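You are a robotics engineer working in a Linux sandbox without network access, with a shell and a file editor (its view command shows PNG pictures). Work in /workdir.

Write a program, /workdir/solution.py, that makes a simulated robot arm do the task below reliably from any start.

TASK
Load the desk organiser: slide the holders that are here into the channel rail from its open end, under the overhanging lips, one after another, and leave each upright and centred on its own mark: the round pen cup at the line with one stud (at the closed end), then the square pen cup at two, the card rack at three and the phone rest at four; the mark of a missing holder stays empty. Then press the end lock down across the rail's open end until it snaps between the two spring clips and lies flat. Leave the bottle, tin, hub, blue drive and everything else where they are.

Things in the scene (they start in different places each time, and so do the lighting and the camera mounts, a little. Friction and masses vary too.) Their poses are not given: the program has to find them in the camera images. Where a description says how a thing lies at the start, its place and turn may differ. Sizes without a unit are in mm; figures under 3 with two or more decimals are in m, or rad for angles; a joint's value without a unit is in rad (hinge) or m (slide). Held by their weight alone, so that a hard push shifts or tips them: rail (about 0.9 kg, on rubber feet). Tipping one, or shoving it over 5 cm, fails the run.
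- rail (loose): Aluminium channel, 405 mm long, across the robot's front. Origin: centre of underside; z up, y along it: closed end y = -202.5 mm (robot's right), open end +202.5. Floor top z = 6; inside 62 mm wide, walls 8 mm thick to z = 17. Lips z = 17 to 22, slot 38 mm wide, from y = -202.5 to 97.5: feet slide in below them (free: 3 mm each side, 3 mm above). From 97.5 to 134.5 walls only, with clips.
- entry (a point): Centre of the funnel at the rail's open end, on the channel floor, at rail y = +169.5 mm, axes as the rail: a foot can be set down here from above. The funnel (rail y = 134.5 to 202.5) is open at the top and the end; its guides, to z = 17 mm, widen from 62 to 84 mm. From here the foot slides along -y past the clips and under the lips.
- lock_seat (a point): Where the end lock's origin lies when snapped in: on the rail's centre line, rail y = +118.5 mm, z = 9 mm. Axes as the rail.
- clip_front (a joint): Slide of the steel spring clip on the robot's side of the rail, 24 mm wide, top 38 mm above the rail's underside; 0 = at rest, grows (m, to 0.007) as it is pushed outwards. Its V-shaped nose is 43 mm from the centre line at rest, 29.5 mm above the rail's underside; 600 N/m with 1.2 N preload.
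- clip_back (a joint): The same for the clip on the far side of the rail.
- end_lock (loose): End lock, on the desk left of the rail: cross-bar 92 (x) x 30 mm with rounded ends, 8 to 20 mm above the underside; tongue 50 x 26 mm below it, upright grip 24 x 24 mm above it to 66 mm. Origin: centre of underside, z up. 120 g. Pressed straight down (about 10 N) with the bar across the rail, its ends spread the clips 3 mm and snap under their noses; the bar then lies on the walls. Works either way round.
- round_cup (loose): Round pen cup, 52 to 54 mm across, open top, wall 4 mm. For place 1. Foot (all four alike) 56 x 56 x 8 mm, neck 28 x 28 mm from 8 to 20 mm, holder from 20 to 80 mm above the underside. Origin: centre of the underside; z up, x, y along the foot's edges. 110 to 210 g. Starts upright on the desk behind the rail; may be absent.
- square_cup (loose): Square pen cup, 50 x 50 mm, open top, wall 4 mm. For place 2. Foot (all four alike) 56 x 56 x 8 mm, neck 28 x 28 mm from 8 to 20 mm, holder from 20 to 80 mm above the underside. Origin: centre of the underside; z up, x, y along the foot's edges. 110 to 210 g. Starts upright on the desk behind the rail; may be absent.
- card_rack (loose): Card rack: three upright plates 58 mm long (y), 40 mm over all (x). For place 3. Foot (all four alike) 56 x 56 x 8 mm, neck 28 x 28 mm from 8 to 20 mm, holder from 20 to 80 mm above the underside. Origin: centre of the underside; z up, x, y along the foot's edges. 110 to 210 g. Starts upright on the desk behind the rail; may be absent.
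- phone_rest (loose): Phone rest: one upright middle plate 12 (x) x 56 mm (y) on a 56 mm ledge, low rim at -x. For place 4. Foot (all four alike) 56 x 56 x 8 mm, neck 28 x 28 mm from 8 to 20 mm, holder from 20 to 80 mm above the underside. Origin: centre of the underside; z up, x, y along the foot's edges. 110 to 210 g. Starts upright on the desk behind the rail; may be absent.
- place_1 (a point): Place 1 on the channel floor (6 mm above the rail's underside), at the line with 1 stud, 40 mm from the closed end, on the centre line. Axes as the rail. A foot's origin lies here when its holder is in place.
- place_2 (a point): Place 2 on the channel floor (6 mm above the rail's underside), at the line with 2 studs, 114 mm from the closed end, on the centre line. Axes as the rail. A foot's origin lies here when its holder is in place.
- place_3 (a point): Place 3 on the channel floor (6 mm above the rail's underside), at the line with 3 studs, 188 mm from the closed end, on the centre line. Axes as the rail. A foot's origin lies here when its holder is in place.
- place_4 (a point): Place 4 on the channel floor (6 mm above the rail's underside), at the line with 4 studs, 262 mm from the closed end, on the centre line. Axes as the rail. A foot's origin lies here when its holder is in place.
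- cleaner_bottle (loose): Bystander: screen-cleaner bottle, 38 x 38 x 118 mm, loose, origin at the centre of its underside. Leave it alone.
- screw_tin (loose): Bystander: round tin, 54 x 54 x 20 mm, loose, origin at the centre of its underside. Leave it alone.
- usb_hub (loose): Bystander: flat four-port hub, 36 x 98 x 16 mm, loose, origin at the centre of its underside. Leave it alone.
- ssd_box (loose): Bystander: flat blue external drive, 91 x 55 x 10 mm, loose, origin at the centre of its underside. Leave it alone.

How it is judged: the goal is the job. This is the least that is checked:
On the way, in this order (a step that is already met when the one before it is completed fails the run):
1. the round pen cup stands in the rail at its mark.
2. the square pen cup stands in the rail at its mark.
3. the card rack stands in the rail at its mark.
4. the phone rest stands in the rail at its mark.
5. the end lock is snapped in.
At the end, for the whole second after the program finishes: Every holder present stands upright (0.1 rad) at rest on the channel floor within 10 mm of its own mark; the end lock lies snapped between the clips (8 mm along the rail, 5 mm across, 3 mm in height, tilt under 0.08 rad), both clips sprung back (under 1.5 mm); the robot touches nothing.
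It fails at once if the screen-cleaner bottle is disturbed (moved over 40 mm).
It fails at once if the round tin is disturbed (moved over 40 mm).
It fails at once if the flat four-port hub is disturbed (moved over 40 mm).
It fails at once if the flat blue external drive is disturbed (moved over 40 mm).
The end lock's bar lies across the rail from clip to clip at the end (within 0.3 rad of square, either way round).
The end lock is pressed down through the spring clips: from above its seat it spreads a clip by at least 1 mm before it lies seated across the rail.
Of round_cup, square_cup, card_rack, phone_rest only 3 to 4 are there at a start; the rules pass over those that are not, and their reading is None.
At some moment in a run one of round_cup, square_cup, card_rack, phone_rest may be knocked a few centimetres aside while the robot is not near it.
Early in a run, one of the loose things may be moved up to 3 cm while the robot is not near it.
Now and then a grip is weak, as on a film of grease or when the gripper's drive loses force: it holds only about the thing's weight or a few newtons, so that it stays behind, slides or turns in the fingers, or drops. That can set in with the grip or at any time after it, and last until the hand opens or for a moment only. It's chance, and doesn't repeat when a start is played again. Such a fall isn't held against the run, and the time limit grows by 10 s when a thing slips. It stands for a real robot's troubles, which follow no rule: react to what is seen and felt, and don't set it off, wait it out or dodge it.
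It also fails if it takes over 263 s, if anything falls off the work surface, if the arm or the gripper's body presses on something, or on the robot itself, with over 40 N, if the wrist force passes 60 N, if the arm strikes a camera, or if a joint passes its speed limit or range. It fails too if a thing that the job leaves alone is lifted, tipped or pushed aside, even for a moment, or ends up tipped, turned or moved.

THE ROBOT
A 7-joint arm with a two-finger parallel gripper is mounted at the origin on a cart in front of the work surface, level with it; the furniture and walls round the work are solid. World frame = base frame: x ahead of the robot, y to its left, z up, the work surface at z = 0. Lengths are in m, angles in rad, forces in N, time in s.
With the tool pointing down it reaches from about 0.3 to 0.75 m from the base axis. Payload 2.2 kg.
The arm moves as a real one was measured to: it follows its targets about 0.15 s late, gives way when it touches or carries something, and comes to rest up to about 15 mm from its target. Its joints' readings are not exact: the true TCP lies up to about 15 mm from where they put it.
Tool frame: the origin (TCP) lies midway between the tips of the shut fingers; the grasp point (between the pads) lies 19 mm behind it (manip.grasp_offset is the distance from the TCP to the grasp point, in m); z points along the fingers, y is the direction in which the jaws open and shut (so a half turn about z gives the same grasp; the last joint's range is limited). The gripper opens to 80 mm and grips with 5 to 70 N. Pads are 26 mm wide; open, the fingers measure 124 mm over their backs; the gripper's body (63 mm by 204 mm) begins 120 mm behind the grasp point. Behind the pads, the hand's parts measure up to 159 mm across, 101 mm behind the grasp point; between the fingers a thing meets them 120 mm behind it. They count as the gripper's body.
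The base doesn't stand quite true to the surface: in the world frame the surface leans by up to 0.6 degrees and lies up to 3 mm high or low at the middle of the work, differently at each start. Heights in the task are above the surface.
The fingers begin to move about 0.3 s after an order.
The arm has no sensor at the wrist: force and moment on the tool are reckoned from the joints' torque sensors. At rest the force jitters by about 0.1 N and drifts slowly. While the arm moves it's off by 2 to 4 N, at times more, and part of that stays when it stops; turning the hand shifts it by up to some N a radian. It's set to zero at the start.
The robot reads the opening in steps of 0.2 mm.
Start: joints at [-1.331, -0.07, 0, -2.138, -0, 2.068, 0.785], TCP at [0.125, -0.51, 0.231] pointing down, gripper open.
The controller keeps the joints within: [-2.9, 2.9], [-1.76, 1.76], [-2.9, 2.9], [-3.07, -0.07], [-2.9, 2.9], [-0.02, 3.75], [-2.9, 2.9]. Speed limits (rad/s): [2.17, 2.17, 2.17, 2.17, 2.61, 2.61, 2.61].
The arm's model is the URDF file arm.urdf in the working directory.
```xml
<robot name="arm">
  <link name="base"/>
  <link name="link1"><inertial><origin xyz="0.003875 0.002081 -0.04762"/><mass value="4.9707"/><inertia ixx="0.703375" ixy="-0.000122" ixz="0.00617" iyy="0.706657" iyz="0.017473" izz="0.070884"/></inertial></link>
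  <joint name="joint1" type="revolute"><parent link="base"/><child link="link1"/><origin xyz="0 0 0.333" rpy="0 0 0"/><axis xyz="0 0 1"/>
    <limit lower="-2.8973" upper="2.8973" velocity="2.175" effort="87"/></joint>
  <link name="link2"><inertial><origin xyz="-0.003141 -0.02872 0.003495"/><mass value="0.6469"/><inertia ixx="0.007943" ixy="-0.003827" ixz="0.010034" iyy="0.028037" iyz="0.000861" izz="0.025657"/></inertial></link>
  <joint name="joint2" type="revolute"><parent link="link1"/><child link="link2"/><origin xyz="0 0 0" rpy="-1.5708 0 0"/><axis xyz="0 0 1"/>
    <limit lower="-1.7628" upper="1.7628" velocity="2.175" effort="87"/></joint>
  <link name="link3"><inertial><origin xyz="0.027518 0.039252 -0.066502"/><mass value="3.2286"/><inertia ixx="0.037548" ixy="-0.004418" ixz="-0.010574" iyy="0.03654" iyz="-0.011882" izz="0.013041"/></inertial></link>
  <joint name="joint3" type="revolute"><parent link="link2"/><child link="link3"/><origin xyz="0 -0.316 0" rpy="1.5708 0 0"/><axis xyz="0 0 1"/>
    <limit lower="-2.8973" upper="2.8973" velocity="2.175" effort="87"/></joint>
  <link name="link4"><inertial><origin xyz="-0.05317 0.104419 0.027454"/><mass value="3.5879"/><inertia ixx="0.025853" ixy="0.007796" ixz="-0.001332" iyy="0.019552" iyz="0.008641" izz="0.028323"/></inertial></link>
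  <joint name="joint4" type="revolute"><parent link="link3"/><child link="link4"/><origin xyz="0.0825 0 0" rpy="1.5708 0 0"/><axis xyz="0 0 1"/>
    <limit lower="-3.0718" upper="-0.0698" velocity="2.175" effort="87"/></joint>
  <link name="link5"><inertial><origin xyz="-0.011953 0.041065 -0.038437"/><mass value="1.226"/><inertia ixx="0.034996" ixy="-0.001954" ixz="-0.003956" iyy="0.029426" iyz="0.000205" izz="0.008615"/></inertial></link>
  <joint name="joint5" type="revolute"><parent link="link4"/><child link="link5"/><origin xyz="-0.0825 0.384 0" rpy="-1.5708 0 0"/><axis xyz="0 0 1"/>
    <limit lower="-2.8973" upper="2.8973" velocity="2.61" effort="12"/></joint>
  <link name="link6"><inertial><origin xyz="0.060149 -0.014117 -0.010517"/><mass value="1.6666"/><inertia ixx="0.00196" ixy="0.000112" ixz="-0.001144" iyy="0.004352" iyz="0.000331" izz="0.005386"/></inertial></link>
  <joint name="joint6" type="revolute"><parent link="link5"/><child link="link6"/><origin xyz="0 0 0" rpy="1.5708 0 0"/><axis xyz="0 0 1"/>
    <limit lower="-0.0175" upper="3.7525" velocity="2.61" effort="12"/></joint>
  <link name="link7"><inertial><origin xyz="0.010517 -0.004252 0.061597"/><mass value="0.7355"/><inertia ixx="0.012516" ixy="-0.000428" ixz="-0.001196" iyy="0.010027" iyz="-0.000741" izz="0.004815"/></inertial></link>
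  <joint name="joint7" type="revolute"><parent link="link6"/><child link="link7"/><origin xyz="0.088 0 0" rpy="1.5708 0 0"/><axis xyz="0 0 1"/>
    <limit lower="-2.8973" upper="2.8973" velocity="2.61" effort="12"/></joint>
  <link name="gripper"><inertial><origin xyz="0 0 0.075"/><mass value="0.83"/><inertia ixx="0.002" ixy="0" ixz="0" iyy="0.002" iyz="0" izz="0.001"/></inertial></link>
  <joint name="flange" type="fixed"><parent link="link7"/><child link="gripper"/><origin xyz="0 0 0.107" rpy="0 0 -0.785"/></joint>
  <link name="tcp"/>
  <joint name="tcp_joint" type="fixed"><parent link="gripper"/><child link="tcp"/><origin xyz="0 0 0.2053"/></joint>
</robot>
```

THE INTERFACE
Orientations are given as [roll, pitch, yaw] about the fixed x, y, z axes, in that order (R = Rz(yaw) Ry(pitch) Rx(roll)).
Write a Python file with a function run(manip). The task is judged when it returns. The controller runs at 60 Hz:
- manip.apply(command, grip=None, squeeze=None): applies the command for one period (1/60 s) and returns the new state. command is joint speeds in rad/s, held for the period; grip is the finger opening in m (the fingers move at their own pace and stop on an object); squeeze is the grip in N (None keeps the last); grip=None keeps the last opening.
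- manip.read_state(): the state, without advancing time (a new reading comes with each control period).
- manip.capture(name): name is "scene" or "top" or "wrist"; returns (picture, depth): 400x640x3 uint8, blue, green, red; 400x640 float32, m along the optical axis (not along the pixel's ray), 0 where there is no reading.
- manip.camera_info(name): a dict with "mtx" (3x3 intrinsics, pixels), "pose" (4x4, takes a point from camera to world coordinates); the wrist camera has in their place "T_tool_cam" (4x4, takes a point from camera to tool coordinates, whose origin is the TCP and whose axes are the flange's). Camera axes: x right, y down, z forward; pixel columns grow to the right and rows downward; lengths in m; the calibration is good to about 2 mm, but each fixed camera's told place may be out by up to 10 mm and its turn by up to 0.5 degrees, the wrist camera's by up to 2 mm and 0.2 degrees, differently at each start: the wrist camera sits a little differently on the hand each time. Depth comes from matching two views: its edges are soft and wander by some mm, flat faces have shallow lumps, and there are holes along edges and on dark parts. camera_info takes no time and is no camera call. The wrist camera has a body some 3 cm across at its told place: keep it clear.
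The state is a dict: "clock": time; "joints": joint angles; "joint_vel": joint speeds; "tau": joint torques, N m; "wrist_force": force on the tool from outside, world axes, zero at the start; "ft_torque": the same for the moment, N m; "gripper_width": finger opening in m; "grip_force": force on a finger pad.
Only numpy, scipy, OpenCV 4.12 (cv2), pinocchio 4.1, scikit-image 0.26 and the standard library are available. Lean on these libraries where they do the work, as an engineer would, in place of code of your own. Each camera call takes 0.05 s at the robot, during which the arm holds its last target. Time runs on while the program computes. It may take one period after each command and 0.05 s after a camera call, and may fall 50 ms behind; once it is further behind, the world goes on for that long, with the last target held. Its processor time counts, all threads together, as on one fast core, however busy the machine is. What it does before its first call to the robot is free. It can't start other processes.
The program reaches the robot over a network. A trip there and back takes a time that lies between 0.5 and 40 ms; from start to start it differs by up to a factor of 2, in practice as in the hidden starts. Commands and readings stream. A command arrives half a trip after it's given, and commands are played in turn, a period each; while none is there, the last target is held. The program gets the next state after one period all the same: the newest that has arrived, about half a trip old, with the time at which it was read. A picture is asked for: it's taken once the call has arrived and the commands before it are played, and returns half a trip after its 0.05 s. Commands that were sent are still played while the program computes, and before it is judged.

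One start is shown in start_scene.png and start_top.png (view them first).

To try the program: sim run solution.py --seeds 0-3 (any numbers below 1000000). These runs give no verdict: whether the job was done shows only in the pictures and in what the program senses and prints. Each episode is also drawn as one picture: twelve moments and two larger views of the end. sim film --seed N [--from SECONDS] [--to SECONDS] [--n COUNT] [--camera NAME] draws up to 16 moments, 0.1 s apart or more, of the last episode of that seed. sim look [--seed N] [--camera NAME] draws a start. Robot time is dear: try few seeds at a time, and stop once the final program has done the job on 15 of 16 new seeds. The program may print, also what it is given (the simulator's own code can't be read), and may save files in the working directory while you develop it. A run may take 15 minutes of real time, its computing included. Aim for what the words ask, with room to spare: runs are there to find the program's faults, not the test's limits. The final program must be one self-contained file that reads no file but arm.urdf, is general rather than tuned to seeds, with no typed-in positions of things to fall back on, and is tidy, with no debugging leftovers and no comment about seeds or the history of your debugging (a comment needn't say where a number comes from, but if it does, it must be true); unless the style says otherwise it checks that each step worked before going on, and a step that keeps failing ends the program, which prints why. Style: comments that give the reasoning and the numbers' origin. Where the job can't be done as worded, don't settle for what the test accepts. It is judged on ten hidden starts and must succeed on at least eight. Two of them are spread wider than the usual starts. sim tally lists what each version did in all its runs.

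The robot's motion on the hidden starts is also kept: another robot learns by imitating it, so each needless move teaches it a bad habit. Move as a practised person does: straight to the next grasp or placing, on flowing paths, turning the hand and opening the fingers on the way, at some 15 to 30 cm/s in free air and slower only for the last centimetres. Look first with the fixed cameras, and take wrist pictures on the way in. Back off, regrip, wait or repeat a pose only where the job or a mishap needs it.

View /workdir/start_scene.png

View /workdir/start_top.png

```bash
cd /workdir; ls -la; sim --help; sim run --help; sim film --help; sim look --help; nproc; python3 -V; cat arm.urdf | head -5
```

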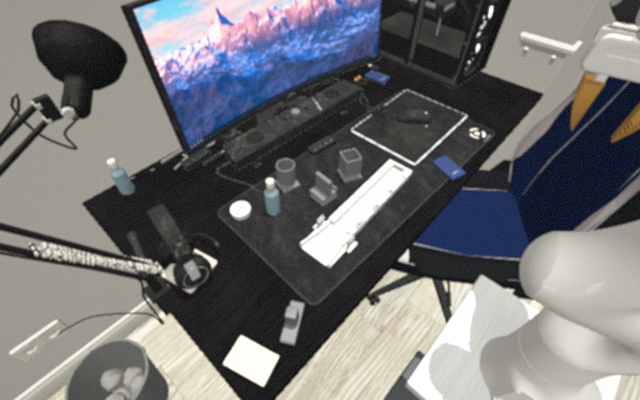

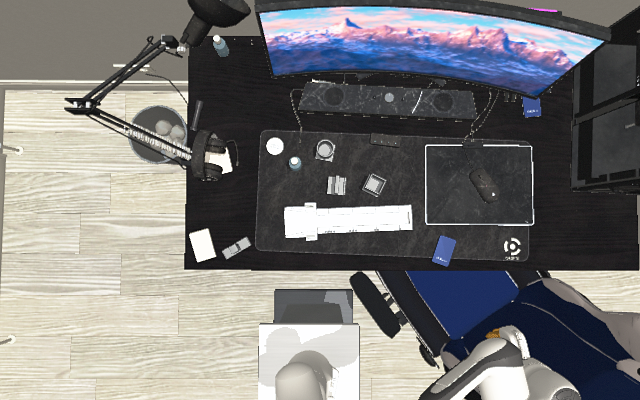

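```text
total 876
drwxr-xr-x  3 agent agent   4096 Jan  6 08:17 .
drwxr-xr-x 23 root  root    4096 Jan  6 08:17 ..
-rw-r--r--  1 agent agent   3568 Jan  1  1970 arm.urdf
drwxr-xr-x  2 agent agent   4096 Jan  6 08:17 pics
-rw-r--r--  1 agent agent 467528 Jan  1  1970 start_scene.png
-rw-r--r--  1 agent agent 408519 Jan  1  1970 start_top.png
usage: sim [-h] {run,look,film,tally} ...

positional arguments:
  {run,look,film,tally}

options:
  -h, --help            show this help message and exit
usage: sim run [-h] [--seeds SEEDS] [--film] program

positional arguments:
  program

options:
  -h, --help     show this help message and exit
  --seeds SEEDS
  --film
usage: sim film [-h] [--seed SEED] [--from START] [--to STOP] [--n N]
                [--camera CAMERA]

options:
  -h, --help       show this help message and exit
  --seed SEED
  --from START
  --to STOP
  --n N
  --camera CAMERA
usage: sim look [-h] [--seed SEED] [--camera CAMERA]

options:
  -h, --help       show this help message and exit
  --seed SEED
  --camera CAMERA
4
Python 3.13.15
<robot name="arm">
  <link name="base"/>
  <link name="link1"><inertial><origin xyz="0.003875 0.002081 -0.04762"/><mass value="4.9707"/><inertia ixx="0.703375" ixy="-0.000122" ixz="0.00617" iyy="0.706657" iyz="0.017473" izz="0.070884"/></inertial></link>
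  <joint name="joint1" type="revolute"><parent link="base"/><child link="link1"/><origin xyz="0 0 0.333" rpy="0 0 0"/><axis xyz="0 0 1"/>
    <limit lower="-2.8973" upper="2.8973" velocity="2.175" effort="87"/></joint>
```

```bash
cd /workdir; mkdir -p data; cat > probe0.py <<'E'
import numpy as np, pickle, time, os
def run(manip):
    d={}
    for n in ("scene","top","wrist"):
        d[n]=manip.capture(n); d[n+"_i"]=manip.camera_info(n)
    d["top2"]=manip.capture("top")
    d["s"]=manip.read_state()
    print(d["s"], d["top_i"], d["scene_i"], d["wrist_i"], manip.grasp_offset, [a for a in dir(manip) if a[0]!='_'])
    pickle.dump(d,open("data/s_%d.pkl"%time.time_ns(),"wb"))
E
time sim run probe0.py --seeds 0-7; ls data pics
```

```text
seed 0: ran (1.54 s)
  peaks (forces smoothed over 0.04 s; joint_speed as a share of its limit): {'wrist_N': 0.04, 'joint_speed': 0.0}
  printed:
    {'clock': 0.2417, 'joints': array([-1.33100234e+00, -7.11282645e-02,  2.65733507e-05, -2.14088552e+00,
            1.57676584e-07,  2.06788439e+00,  7.84997506e-01]), 'joint_vel': array([-1.03442785e-03,  2.30515800e-04, -6.53024565e-04,  4.84362117e-04,
           -5.18682647e-04, -1.73503914e-05, -1.11247915e-03]), 'tau': array([  0.03670264, -28.0068686 ,  -0.02920401,  23.065338  ,
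             0.5856335 ,   2.50057066,   0.03076289]), 'wrist_force': array([-0.09419478, -0.17999938,  0.00517199]), 'ft_torque': array([-0.02557784,  0.01724261, -0.00680836]), 'grip_force': 0.0, 'gripper_width': 0.08048300000000001} {'mtx': array([[478.5634338 ,   0.        , 328.62002387],
           [  0.        , 478.5634338 , 195.33920049],
           [  0.        ,   0.        ,   1.        ]]), 'pose': array([[-1.59663228e-04, -9.97920625e-01,  6.44546410e-02,
             4.82144691e-01],
           [-9.99989928e-01,  4.48428923e-04,  4.46569630e-03,
            -3.31933508e-02],
           [-4.48531376e-03, -6.44532789e-02, -9.97910646e-01,
             1.52384656e+00],
           [ 0.00000000e+00,  0.00000000e+00,  0.00000000e+00,
             1.00000000e+00]])} {'mtx': array([[340.1652536 ,   0.        , 314.02679489],
           [  0.        , 340.1652536 , 198.04800625],
           [  0.        ,   0.        ,   1.        ]]), 'pose': array([[-0.76929269, -0.47034096,  0.43239813,  0.14601628],
           [-0.63853602,  0.58874832, -0.49562806,  0.39453   ],
           [-0.02145949, -0.65738482, -0.75324942,  0.72997512],
           [ 0.        ,  0.        ,  0.        ,  1.        ]])} {'mtx': array([[303.45484432,   0.        , 315.37269344],
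           [  0.        , 303.45484432, 199.937266  ],
           [  0.        ,   0.        ,   1.        ]]), 'T_tool_cam': array([[-2.71092748e-04, -9.59302072e-01, -2.82381765e-01,
             8.39532282e-02],
           [ 9.99999877e-01, -3.77111474e-04,  3.21094047e-04,
            -1.14005701e-02],
           [-4.14515588e-04, -2.82381644e-01,  9.59302056e-01,
            -1.84523220e-01],
           [ 0.00000000e+00,  0.00000000e+00,  0.00000000e+00,
             1.00000000e+00]])} 0.0189 ['Unreachable', 'apply', 'camera_info', 'capture', 'grasp_offset', 'read_state']
seed 1: ran (1.54 s)
  peaks (forces smoothed over 0.04 s; joint_speed as a share of its limit): {'wrist_N': 0.06, 'joint_speed': 0.0}
  printed:
    {'clock': 0.2417, 'joints': array([-1.33100020e+00, -7.11288450e-02, -4.40536548e-08, -2.14089395e+00,
           -2.61638054e-06,  2.06788210e+00,  7.85004213e-01]), 'joint_vel': array([ 0.00062622, -0.00397724, -0.00127977, -0.00052814,  0.00116498,
           -0.00137256,  0.0008791 ]), 'tau': array([ 3.11376223e-01, -2.81308279e+01,  2.68682087e-01,  2.31125537e+01,
            5.70541201e-01,  2.54708226e+00,  2.46454039e-02]), 'wrist_force': array([-0.14028056,  0.05355963, -0.00198336]), 'ft_torque': array([ 0.00791763,  0.00736817, -0.01419429]), 'grip_force': 0.0, 'gripper_width': 0.08048300000000001} {'mtx': array([[478.5634338 ,   0.        , 328.62002387],
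           [  0.        , 478.5634338 , 195.33920049],
           [  0.        ,   0.        ,   1.        ]]), 'pose': array([[-0.01914058, -0.99920803,  0.03488485,  0.48924305],
           [-0.99981327,  0.0190361 , -0.00332476, -0.03306362],
           [ 0.00265806, -0.03494198, -0.99938581,  1.51397467],
           [ 0.        ,  0.        ,  0.        ,  1.        ]])} {'mtx': array([[340.1652536 ,   0.        , 314.02679489],
           [  0.        , 340.1652536 , 198.04800625],
           [  0.        ,   0.        ,   1.        ]]), 'pose': array([[-7.26978802e-01, -5.15983106e-01,  4.53059881e-01,
             1.69794857e-01],
           [-6.86659734e-01,  5.45819324e-01, -4.80187124e-01,
             4.18536131e-01],
           [ 4.79605480e-04, -6.60183838e-01, -7.51103901e-01,
             7.26539976e-01],
           [ 0.00000000e+00,  0.00000000e+00,  0.00000000e+00,
             1.00000000e+00]])} {'mtx': array([[303.45484432,   0.        , 315.37269344],
           [  0.        , 303.45484432, 199.937266  ],
           [  0.        ,   0.        ,   1.        ]]), 'T_tool_cam': array([[-2.71092748e-04, -9.59302072e-01, -2.82381765e-01,
             8.39533629e-02],
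           [ 9.99999877e-01, -3.77111474e-04,  3.21094047e-04,
            -1.14021399e-02],
           [-4.14515588e-04, -2.82381644e-01,  9.59302056e-01,
            -1.84522504e-01],
           [ 0.00000000e+00,  0.00000000e+00,  0.00000000e+00,
             1.00000000e+00]])} 0.0189 ['Unreachable', 'apply', 'camera_info', 'capture', 'grasp_offset', 'read_state']
seed 2: ran (1.53 s)
  peaks (forces smoothed over 0.04 s; joint_speed as a share of its limit): {'wrist_N': 0.05, 'joint_speed': 0.0}
  printed:
    {'clock': 0.2333, 'joints': array([-1.33100138e+00, -7.11273454e-02,  3.80036350e-05, -2.14088397e+00,
            6.06747054e-08,  2.06788422e+00,  7.84997092e-01]), 'joint_vel': array([ 2.06025385e-04, -2.13411991e-05, -6.65806890e-04,  1.14329180e-03,
            1.22261715e-03, -2.52676056e-03, -1.49282538e-04]), 'tau': array([ -0.10531725, -28.06796559,  -0.17130872,  23.123918  ,
             0.5565662 ,   2.52992037,   0.05695879]), 'wrist_force': array([-0.00066119, -0.21474293, -0.14940703]), 'ft_torque': array([ 0.00815221, -0.01236403,  0.02358427]), 'grip_force': 0.0, 'gripper_width': 0.08048300000000001} {'mtx': array([[478.5634338 ,   0.        , 328.62002387],
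           [  0.        , 478.5634338 , 195.33920049],
           [  0.        ,   0.        ,   1.        ]]), 'pose': array([[-0.03002403, -0.99733845,  0.06644225,  0.46376741],
           [-0.99946848,  0.03079983,  0.01068276, -0.05405924],
           [-0.01270074, -0.06608619, -0.99773308,  1.54594461],
           [ 0.        ,  0.        ,  0.        ,  1.        ]])} {'mtx': array([[340.1652536 ,   0.        , 314.02679489],
           [  0.        , 340.1652536 , 198.04800625],
           [  0.        ,   0.        ,   1.        ]]), 'pose': array([[-0.73887004, -0.50432111,  0.44691306,  0.13865677],
           [-0.67380339,  0.56057587, -0.48139763,  0.39644295],
           [-0.00774969, -0.65682183, -0.75400599,  0.73112452],
           [ 0.        ,  0.        ,  0.        ,  1.        ]])} {'mtx': array([[303.45484432,   0.        , 315.37269344],
           [  0.        , 303.45484432, 199.937266  ],
           [  0.        ,   0.        ,   1.        ]]), 'T_tool_cam': array([[-2.71092748e-04, -9.59302072e-01, -2.82381765e-01,
             8.39534383e-02],
           [ 9.99999877e-01, -3.77111474e-04,  3.21094047e-04,
            -1.14036331e-02],
           [-4.14515588e-04, -2.82381644e-01,  9.59302056e-01,
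            -1.84521837e-01],
           [ 0.00000000e+00,  0.00000000e+00,  0.00000000e+00,
             1.00000000e+00]])} 0.0189 ['Unreachable', 'apply', 'camera_info', 'capture', 'grasp_offset', 'read_state']
seed 3: ran (1.55 s)
  peaks (forces smoothed over 0.04 s; joint_speed as a share of its limit): {'wrist_N': 0.07, 'joint_speed': 0.0}
  printed:
    {'clock': 0.2417, 'joints': array([-1.33099850e+00, -7.11320484e-02,  6.96136595e-05, -2.14088924e+00,
           -2.61520658e-07,  2.06788347e+00,  7.85002254e-01]), 'joint_vel': array([ 0.00059447, -0.00117723, -0.00059727, -0.00183871, -0.00170524,
            0.00060493, -0.0008365 ]), 'tau': array([-1.20064422e-01, -2.81024402e+01, -2.01405748e-01,  2.30958337e+01,
            5.80868039e-01,  2.54544178e+00,  2.64302505e-02]), 'wrist_force': array([-0.38175517,  0.02684534,  0.01481306]), 'ft_torque': array([ 0.00360246,  0.02005179, -0.01195171]), 'grip_force': 0.0, 'gripper_width': 0.08048300000000001} {'mtx': array([[478.5634338 ,   0.        , 328.62002387],
           [  0.        , 478.5634338 , 195.33920049],
           [  0.        ,   0.        ,   1.        ]]), 'pose': array([[-0.01233932, -0.9981312 ,  0.05984853,  0.4659922 ],
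           [-0.99991879,  0.01250789,  0.00244282, -0.04793886],
           [-0.00318683, -0.05981352, -0.99820448,  1.53754537],
           [ 0.        ,  0.        ,  0.        ,  1.        ]])} {'mtx': array([[340.1652536 ,   0.        , 314.02679489],
           [  0.        , 340.1652536 , 198.04800625],
           [  0.        ,   0.        ,   1.        ]]), 'pose': array([[-0.7202772 , -0.52148772,  0.45743997,  0.14354232],
           [-0.69365245,  0.53493105, -0.48238475,  0.41198424],
           [ 0.00685888, -0.66475509, -0.74702987,  0.72875146],
           [ 0.        ,  0.        ,  0.        ,  1.        ]])} {'mtx': array([[303.45484432,   0.        , 315.37269344],
           [  0.        , 303.45484432, 199.937266  ],
           [  0.        ,   0.        ,   1.        ]]), 'T_tool_cam': array([[-2.71092748e-04, -9.59302072e-01, -2.82381765e-01,
             8.39537252e-02],
           [ 9.99999877e-01, -3.77111474e-04,  3.21094047e-04,
            -1.14014232e-02],
           [-4.14515588e-04, -2.82381644e-01,  9.59302056e-01,
            -1.84522746e-01],
           [ 0.00000000e+00,  0.00000000e+00,  0.00000000e+00,
             1.00000000e+00]])} 0.0189 ['Unreachable', 'apply', 'camera_info', 'capture', 'grasp_offset', 'read_state']
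seed 4: ran (1.54 s)
  peaks (forces smoothed over 0.04 s; joint_speed as a share of its limit): {'wrist_N': 0.04, 'joint_speed': 0.0}
  printed:
    {'clock': 0.2417, 'joints': array([-1.33099989e+00, -7.11365634e-02,  8.32129409e-07, -2.14089140e+00,
            2.11388057e-06,  2.06788419e+00,  7.84999046e-01]), 'joint_vel': array([ 1.55021249e-03,  1.34942361e-03,  8.47801807e-04, -3.30767117e-05,
           -7.78876161e-04, -4.22544113e-04, -2.04426460e-04]), 'tau': array([  0.16150067, -28.10798722,   0.10789673,  22.98144337,
             0.55983568,   2.49183446,   0.04343152]), 'wrist_force': array([ 0.04175234, -0.11345861,  0.04477899]), 'ft_torque': array([-0.02358269, -0.00371057,  0.0029974 ]), 'grip_force': 0.0, 'gripper_width': 0.08048300000000001} {'mtx': array([[478.5634338 ,   0.        , 328.62002387],
           [  0.        , 478.5634338 , 195.33920049],
           [  0.        ,   0.        ,   1.        ]]), 'pose': array([[-0.03551265, -0.99753698,  0.06048818,  0.48858628],
           [-0.99934616,  0.03503545, -0.00893186, -0.03360358],
           [ 0.00679063, -0.06076582, -0.99812895,  1.5117246 ],
           [ 0.        ,  0.        ,  0.        ,  1.        ]])} {'mtx': array([[340.1652536 ,   0.        , 314.02679489],
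           [  0.        , 340.1652536 , 198.04800625],
           [  0.        ,   0.        ,   1.        ]]), 'pose': array([[-0.74207584, -0.51208783,  0.43253845,  0.16127929],
           [-0.67019   ,  0.55429504, -0.49356091,  0.42501238],
           [ 0.01299262, -0.65614257, -0.7545251 ,  0.75340324],
           [ 0.        ,  0.        ,  0.        ,  1.        ]])} {'mtx': array([[303.45484432,   0.        , 315.37269344],
           [  0.        , 303.45484432, 199.937266  ],
           [  0.        ,   0.        ,   1.        ]]), 'T_tool_cam': array([[-2.71092748e-04, -9.59302072e-01, -2.82381765e-01,
             8.39531684e-02],
           [ 9.99999877e-01, -3.77111474e-04,  3.21094047e-04,
            -1.14023399e-02],
           [-4.14515588e-04, -2.82381644e-01,  9.59302056e-01,
            -1.84522455e-01],
           [ 0.00000000e+00,  0.00000000e+00,  0.00000000e+00,
             1.00000000e+00]])} 0.0189 ['Unreachable', 'apply', 'camera_info', 'capture', 'grasp_offset', 'read_state']
seed 5: ran (1.56 s)
  peaks (forces smoothed over 0.04 s; joint_speed as a share of its limit): {'wrist_N': 0.04, 'joint_speed': 0.0}
  printed:
    {'clock': 0.25, 'joints': array([-1.33100253e+00, -7.11272667e-02,  3.25461230e-05, -2.14088454e+00,
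            1.06254842e-06,  2.06788328e+00,  7.84997299e-01]), 'joint_vel': array([-0.00025919, -0.00079176, -0.00087338, -0.00131026,  0.00109417,
           -0.0007278 , -0.00113193]), 'tau': array([ 2.02502093e-02, -2.79062170e+01, -4.74772214e-02,  2.30519516e+01,
            6.05227086e-01,  2.47052112e+00,  2.48510255e-02]), 'wrist_force': array([-0.09203998, -0.26157282, -0.08122766]), 'ft_torque': array([-0.0618845 ,  0.03511132, -0.01796557]), 'grip_force': 0.0, 'gripper_width': 0.08048300000000001} {'mtx': array([[478.5634338 ,   0.        , 328.62002387],
           [  0.        , 478.5634338 , 195.33920049],
           [  0.        ,   0.        ,   1.        ]]), 'pose': array([[-0.02256208, -0.99710684,  0.07258722,  0.4556822 ],
           [-0.99972399,  0.02297768,  0.00489555, -0.05003199],
           [-0.00654927, -0.07245673, -0.99735005,  1.53860256],
           [ 0.        ,  0.        ,  0.        ,  1.        ]])} {'mtx': array([[340.1652536 ,   0.        , 314.02679489],
           [  0.        , 340.1652536 , 198.04800625],
           [  0.        ,   0.        ,   1.        ]]), 'pose': array([[-0.7294809 , -0.49237827,  0.47478548,  0.15483446],
           [-0.6839033 ,  0.53678417, -0.49410427,  0.42253743],
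           [-0.01157113, -0.68514698, -0.72831293,  0.72761305],
           [ 0.        ,  0.        ,  0.        ,  1.        ]])} {'mtx': array([[303.45484432,   0.        , 315.37269344],
           [  0.        , 303.45484432, 199.937266  ],
           [  0.        ,   0.        ,   1.        ]]), 'T_tool_cam': array([[-2.71092748e-04, -9.59302072e-01, -2.82381765e-01,
             8.39534605e-02],
           [ 9.99999877e-01, -3.77111474e-04,  3.21094047e-04,
            -1.14026022e-02],
           [-4.14515588e-04, -2.82381644e-01,  9.59302056e-01,
            -1.84522282e-01],
           [ 0.00000000e+00,  0.00000000e+00,  0.00000000e+00,
             1.00000000e+00]])} 0.0189 ['Unreachable', 'apply', 'camera_info', 'capture', 'grasp_offset', 'read_state']
seed 6: ran (1.53 s)
  peaks (forces smoothed over 0.04 s; joint_speed as a share of its limit): {'wrist_N': 0.05, 'joint_speed': 0.0}
  printed:
    {'clock': 0.2333, 'joints': array([-1.33100233e+00, -7.11314038e-02, -1.86887528e-07, -2.14088929e+00,
            1.85984842e-06,  2.06788544e+00,  7.84999068e-01]), 'joint_vel': array([ 7.23281797e-04,  1.98826808e-04, -2.77883106e-03, -8.11638662e-04,
            1.38946834e-03,  2.61760829e-03, -5.18380047e-06]), 'tau': array([  0.21719299, -27.99181116,   0.16273152,  23.02850905,
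             0.60868279,   2.52940222,   0.05386708]), 'wrist_force': array([-0.10930048, -0.06502034,  0.14547526]), 'ft_torque': array([0.00678624, 0.03342705, 0.01003572]), 'grip_force': 0.0, 'gripper_width': 0.08048300000000001} {'mtx': array([[478.5634338 ,   0.        , 328.62002387],
           [  0.        , 478.5634338 , 195.33920049],
           [  0.        ,   0.        ,   1.        ]]), 'pose': array([[ 0.02543718, -0.99816527,  0.0549459 ,  0.47241789],
           [-0.99967414, -0.02528111,  0.0035338 , -0.05721863],
           [-0.00213822, -0.05501788, -0.99848308,  1.54631008],
           [ 0.        ,  0.        ,  0.        ,  1.        ]])} {'mtx': array([[340.1652536 ,   0.        , 314.02679489],
           [  0.        , 340.1652536 , 198.04800625],
           [  0.        ,   0.        ,   1.        ]]), 'pose': array([[-0.75543524, -0.48347055,  0.44223729,  0.16992919],
           [-0.6550937 ,  0.5707281 , -0.49509764,  0.4285177 ],
           [-0.01303212, -0.66372107, -0.74786663,  0.75562682],
           [ 0.        ,  0.        ,  0.        ,  1.        ]])} {'mtx': array([[303.45484432,   0.        , 315.37269344],
           [  0.        , 303.45484432, 199.937266  ],
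           [  0.        ,   0.        ,   1.        ]]), 'T_tool_cam': array([[-2.71092748e-04, -9.59302072e-01, -2.82381765e-01,
             8.39535627e-02],
           [ 9.99999877e-01, -3.77111474e-04,  3.21094047e-04,
            -1.14018833e-02],
           [-4.14515588e-04, -2.82381644e-01,  9.59302056e-01,
            -1.84522576e-01],
           [ 0.00000000e+00,  0.00000000e+00,  0.00000000e+00,
             1.00000000e+00]])} 0.0189 ['Unreachable', 'apply', 'camera_info', 'capture', 'grasp_offset', 'read_state']
seed 7: ran (1.54 s)
  peaks (forces smoothed over 0.04 s; joint_speed as a share of its limit): {'wrist_N': 0.06, 'joint_speed': 0.0}
  printed:
    {'clock': 0.2417, 'joints': array([-1.33099739e+00, -7.11252394e-02,  5.45507818e-05, -2.14088711e+00,
            7.86323287e-07,  2.06788278e+00,  7.85000955e-01]), 'joint_vel': array([-0.00056007,  0.00052456, -0.00447327,  0.0002825 ,  0.00418722,
           -0.00276818, -0.00010254]), 'tau': array([ -0.19169211, -27.94254949,  -0.26415022,  23.17211874,
             0.56392597,   2.58834183,   0.04869025]), 'wrist_force': array([-0.05337234,  0.23157219,  0.07145346]), 'ft_torque': array([0.03009644, 0.00051337, 0.02161374]), 'grip_force': 0.0, 'gripper_width': 0.08048300000000001} {'mtx': array([[478.5634338 ,   0.        , 328.62002387],
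           [  0.        , 478.5634338 , 195.33920049],
           [  0.        ,   0.        ,   1.        ]]), 'pose': array([[-0.01411849, -0.998241  ,  0.05758094,  0.46994025],
           [-0.99978592,  0.01322234, -0.01591458, -0.03935654],
           [ 0.01512523, -0.0577933 , -0.99821399,  1.51222433],
           [ 0.        ,  0.        ,  0.        ,  1.        ]])} {'mtx': array([[340.1652536 ,   0.        , 314.02679489],
           [  0.        , 340.1652536 , 198.04800625],
           [  0.        ,   0.        ,   1.        ]]), 'pose': array([[-0.73321428, -0.48263172,  0.47902342,  0.12750996],
           [-0.67977375,  0.53830735, -0.49812934,  0.40270151],
           [-0.01744881, -0.69086309, -0.72277502,  0.72221822],
           [ 0.        ,  0.        ,  0.        ,  1.        ]])} {'mtx': array([[303.45484432,   0.        , 315.37269344],
           [  0.        , 303.45484432, 199.937266  ],
           [  0.        ,   0.        ,   1.        ]]), 'T_tool_cam': array([[-2.71092748e-04, -9.59302072e-01, -2.82381765e-01,
             8.39539032e-02],
           [ 9.99999877e-01, -3.77111474e-04,  3.21094047e-04,
            -1.14034127e-02],
           [-4.14515588e-04, -2.82381644e-01,  9.59302056e-01,
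            -1.84521840e-01],
           [ 0.00000000e+00,  0.00000000e+00,  0.00000000e+00,
             1.00000000e+00]])} 0.0189 ['Unreachable', 'apply', 'camera_info', 'capture', 'grasp_offset', 'read_state']
8 run
data:
s_1799223580387104083.pkl
s_1799223580435953298.pkl
s_1799223580493946550.pkl
s_1799223580543339315.pkl
s_1799223586248519876.pkl
s_1799223586369167072.pkl
s_1799223586373515835.pkl
s_1799223586781022267.pkl

pics:

real	0m13.397s
user	0m0.023s
sys	0m0.008s
```

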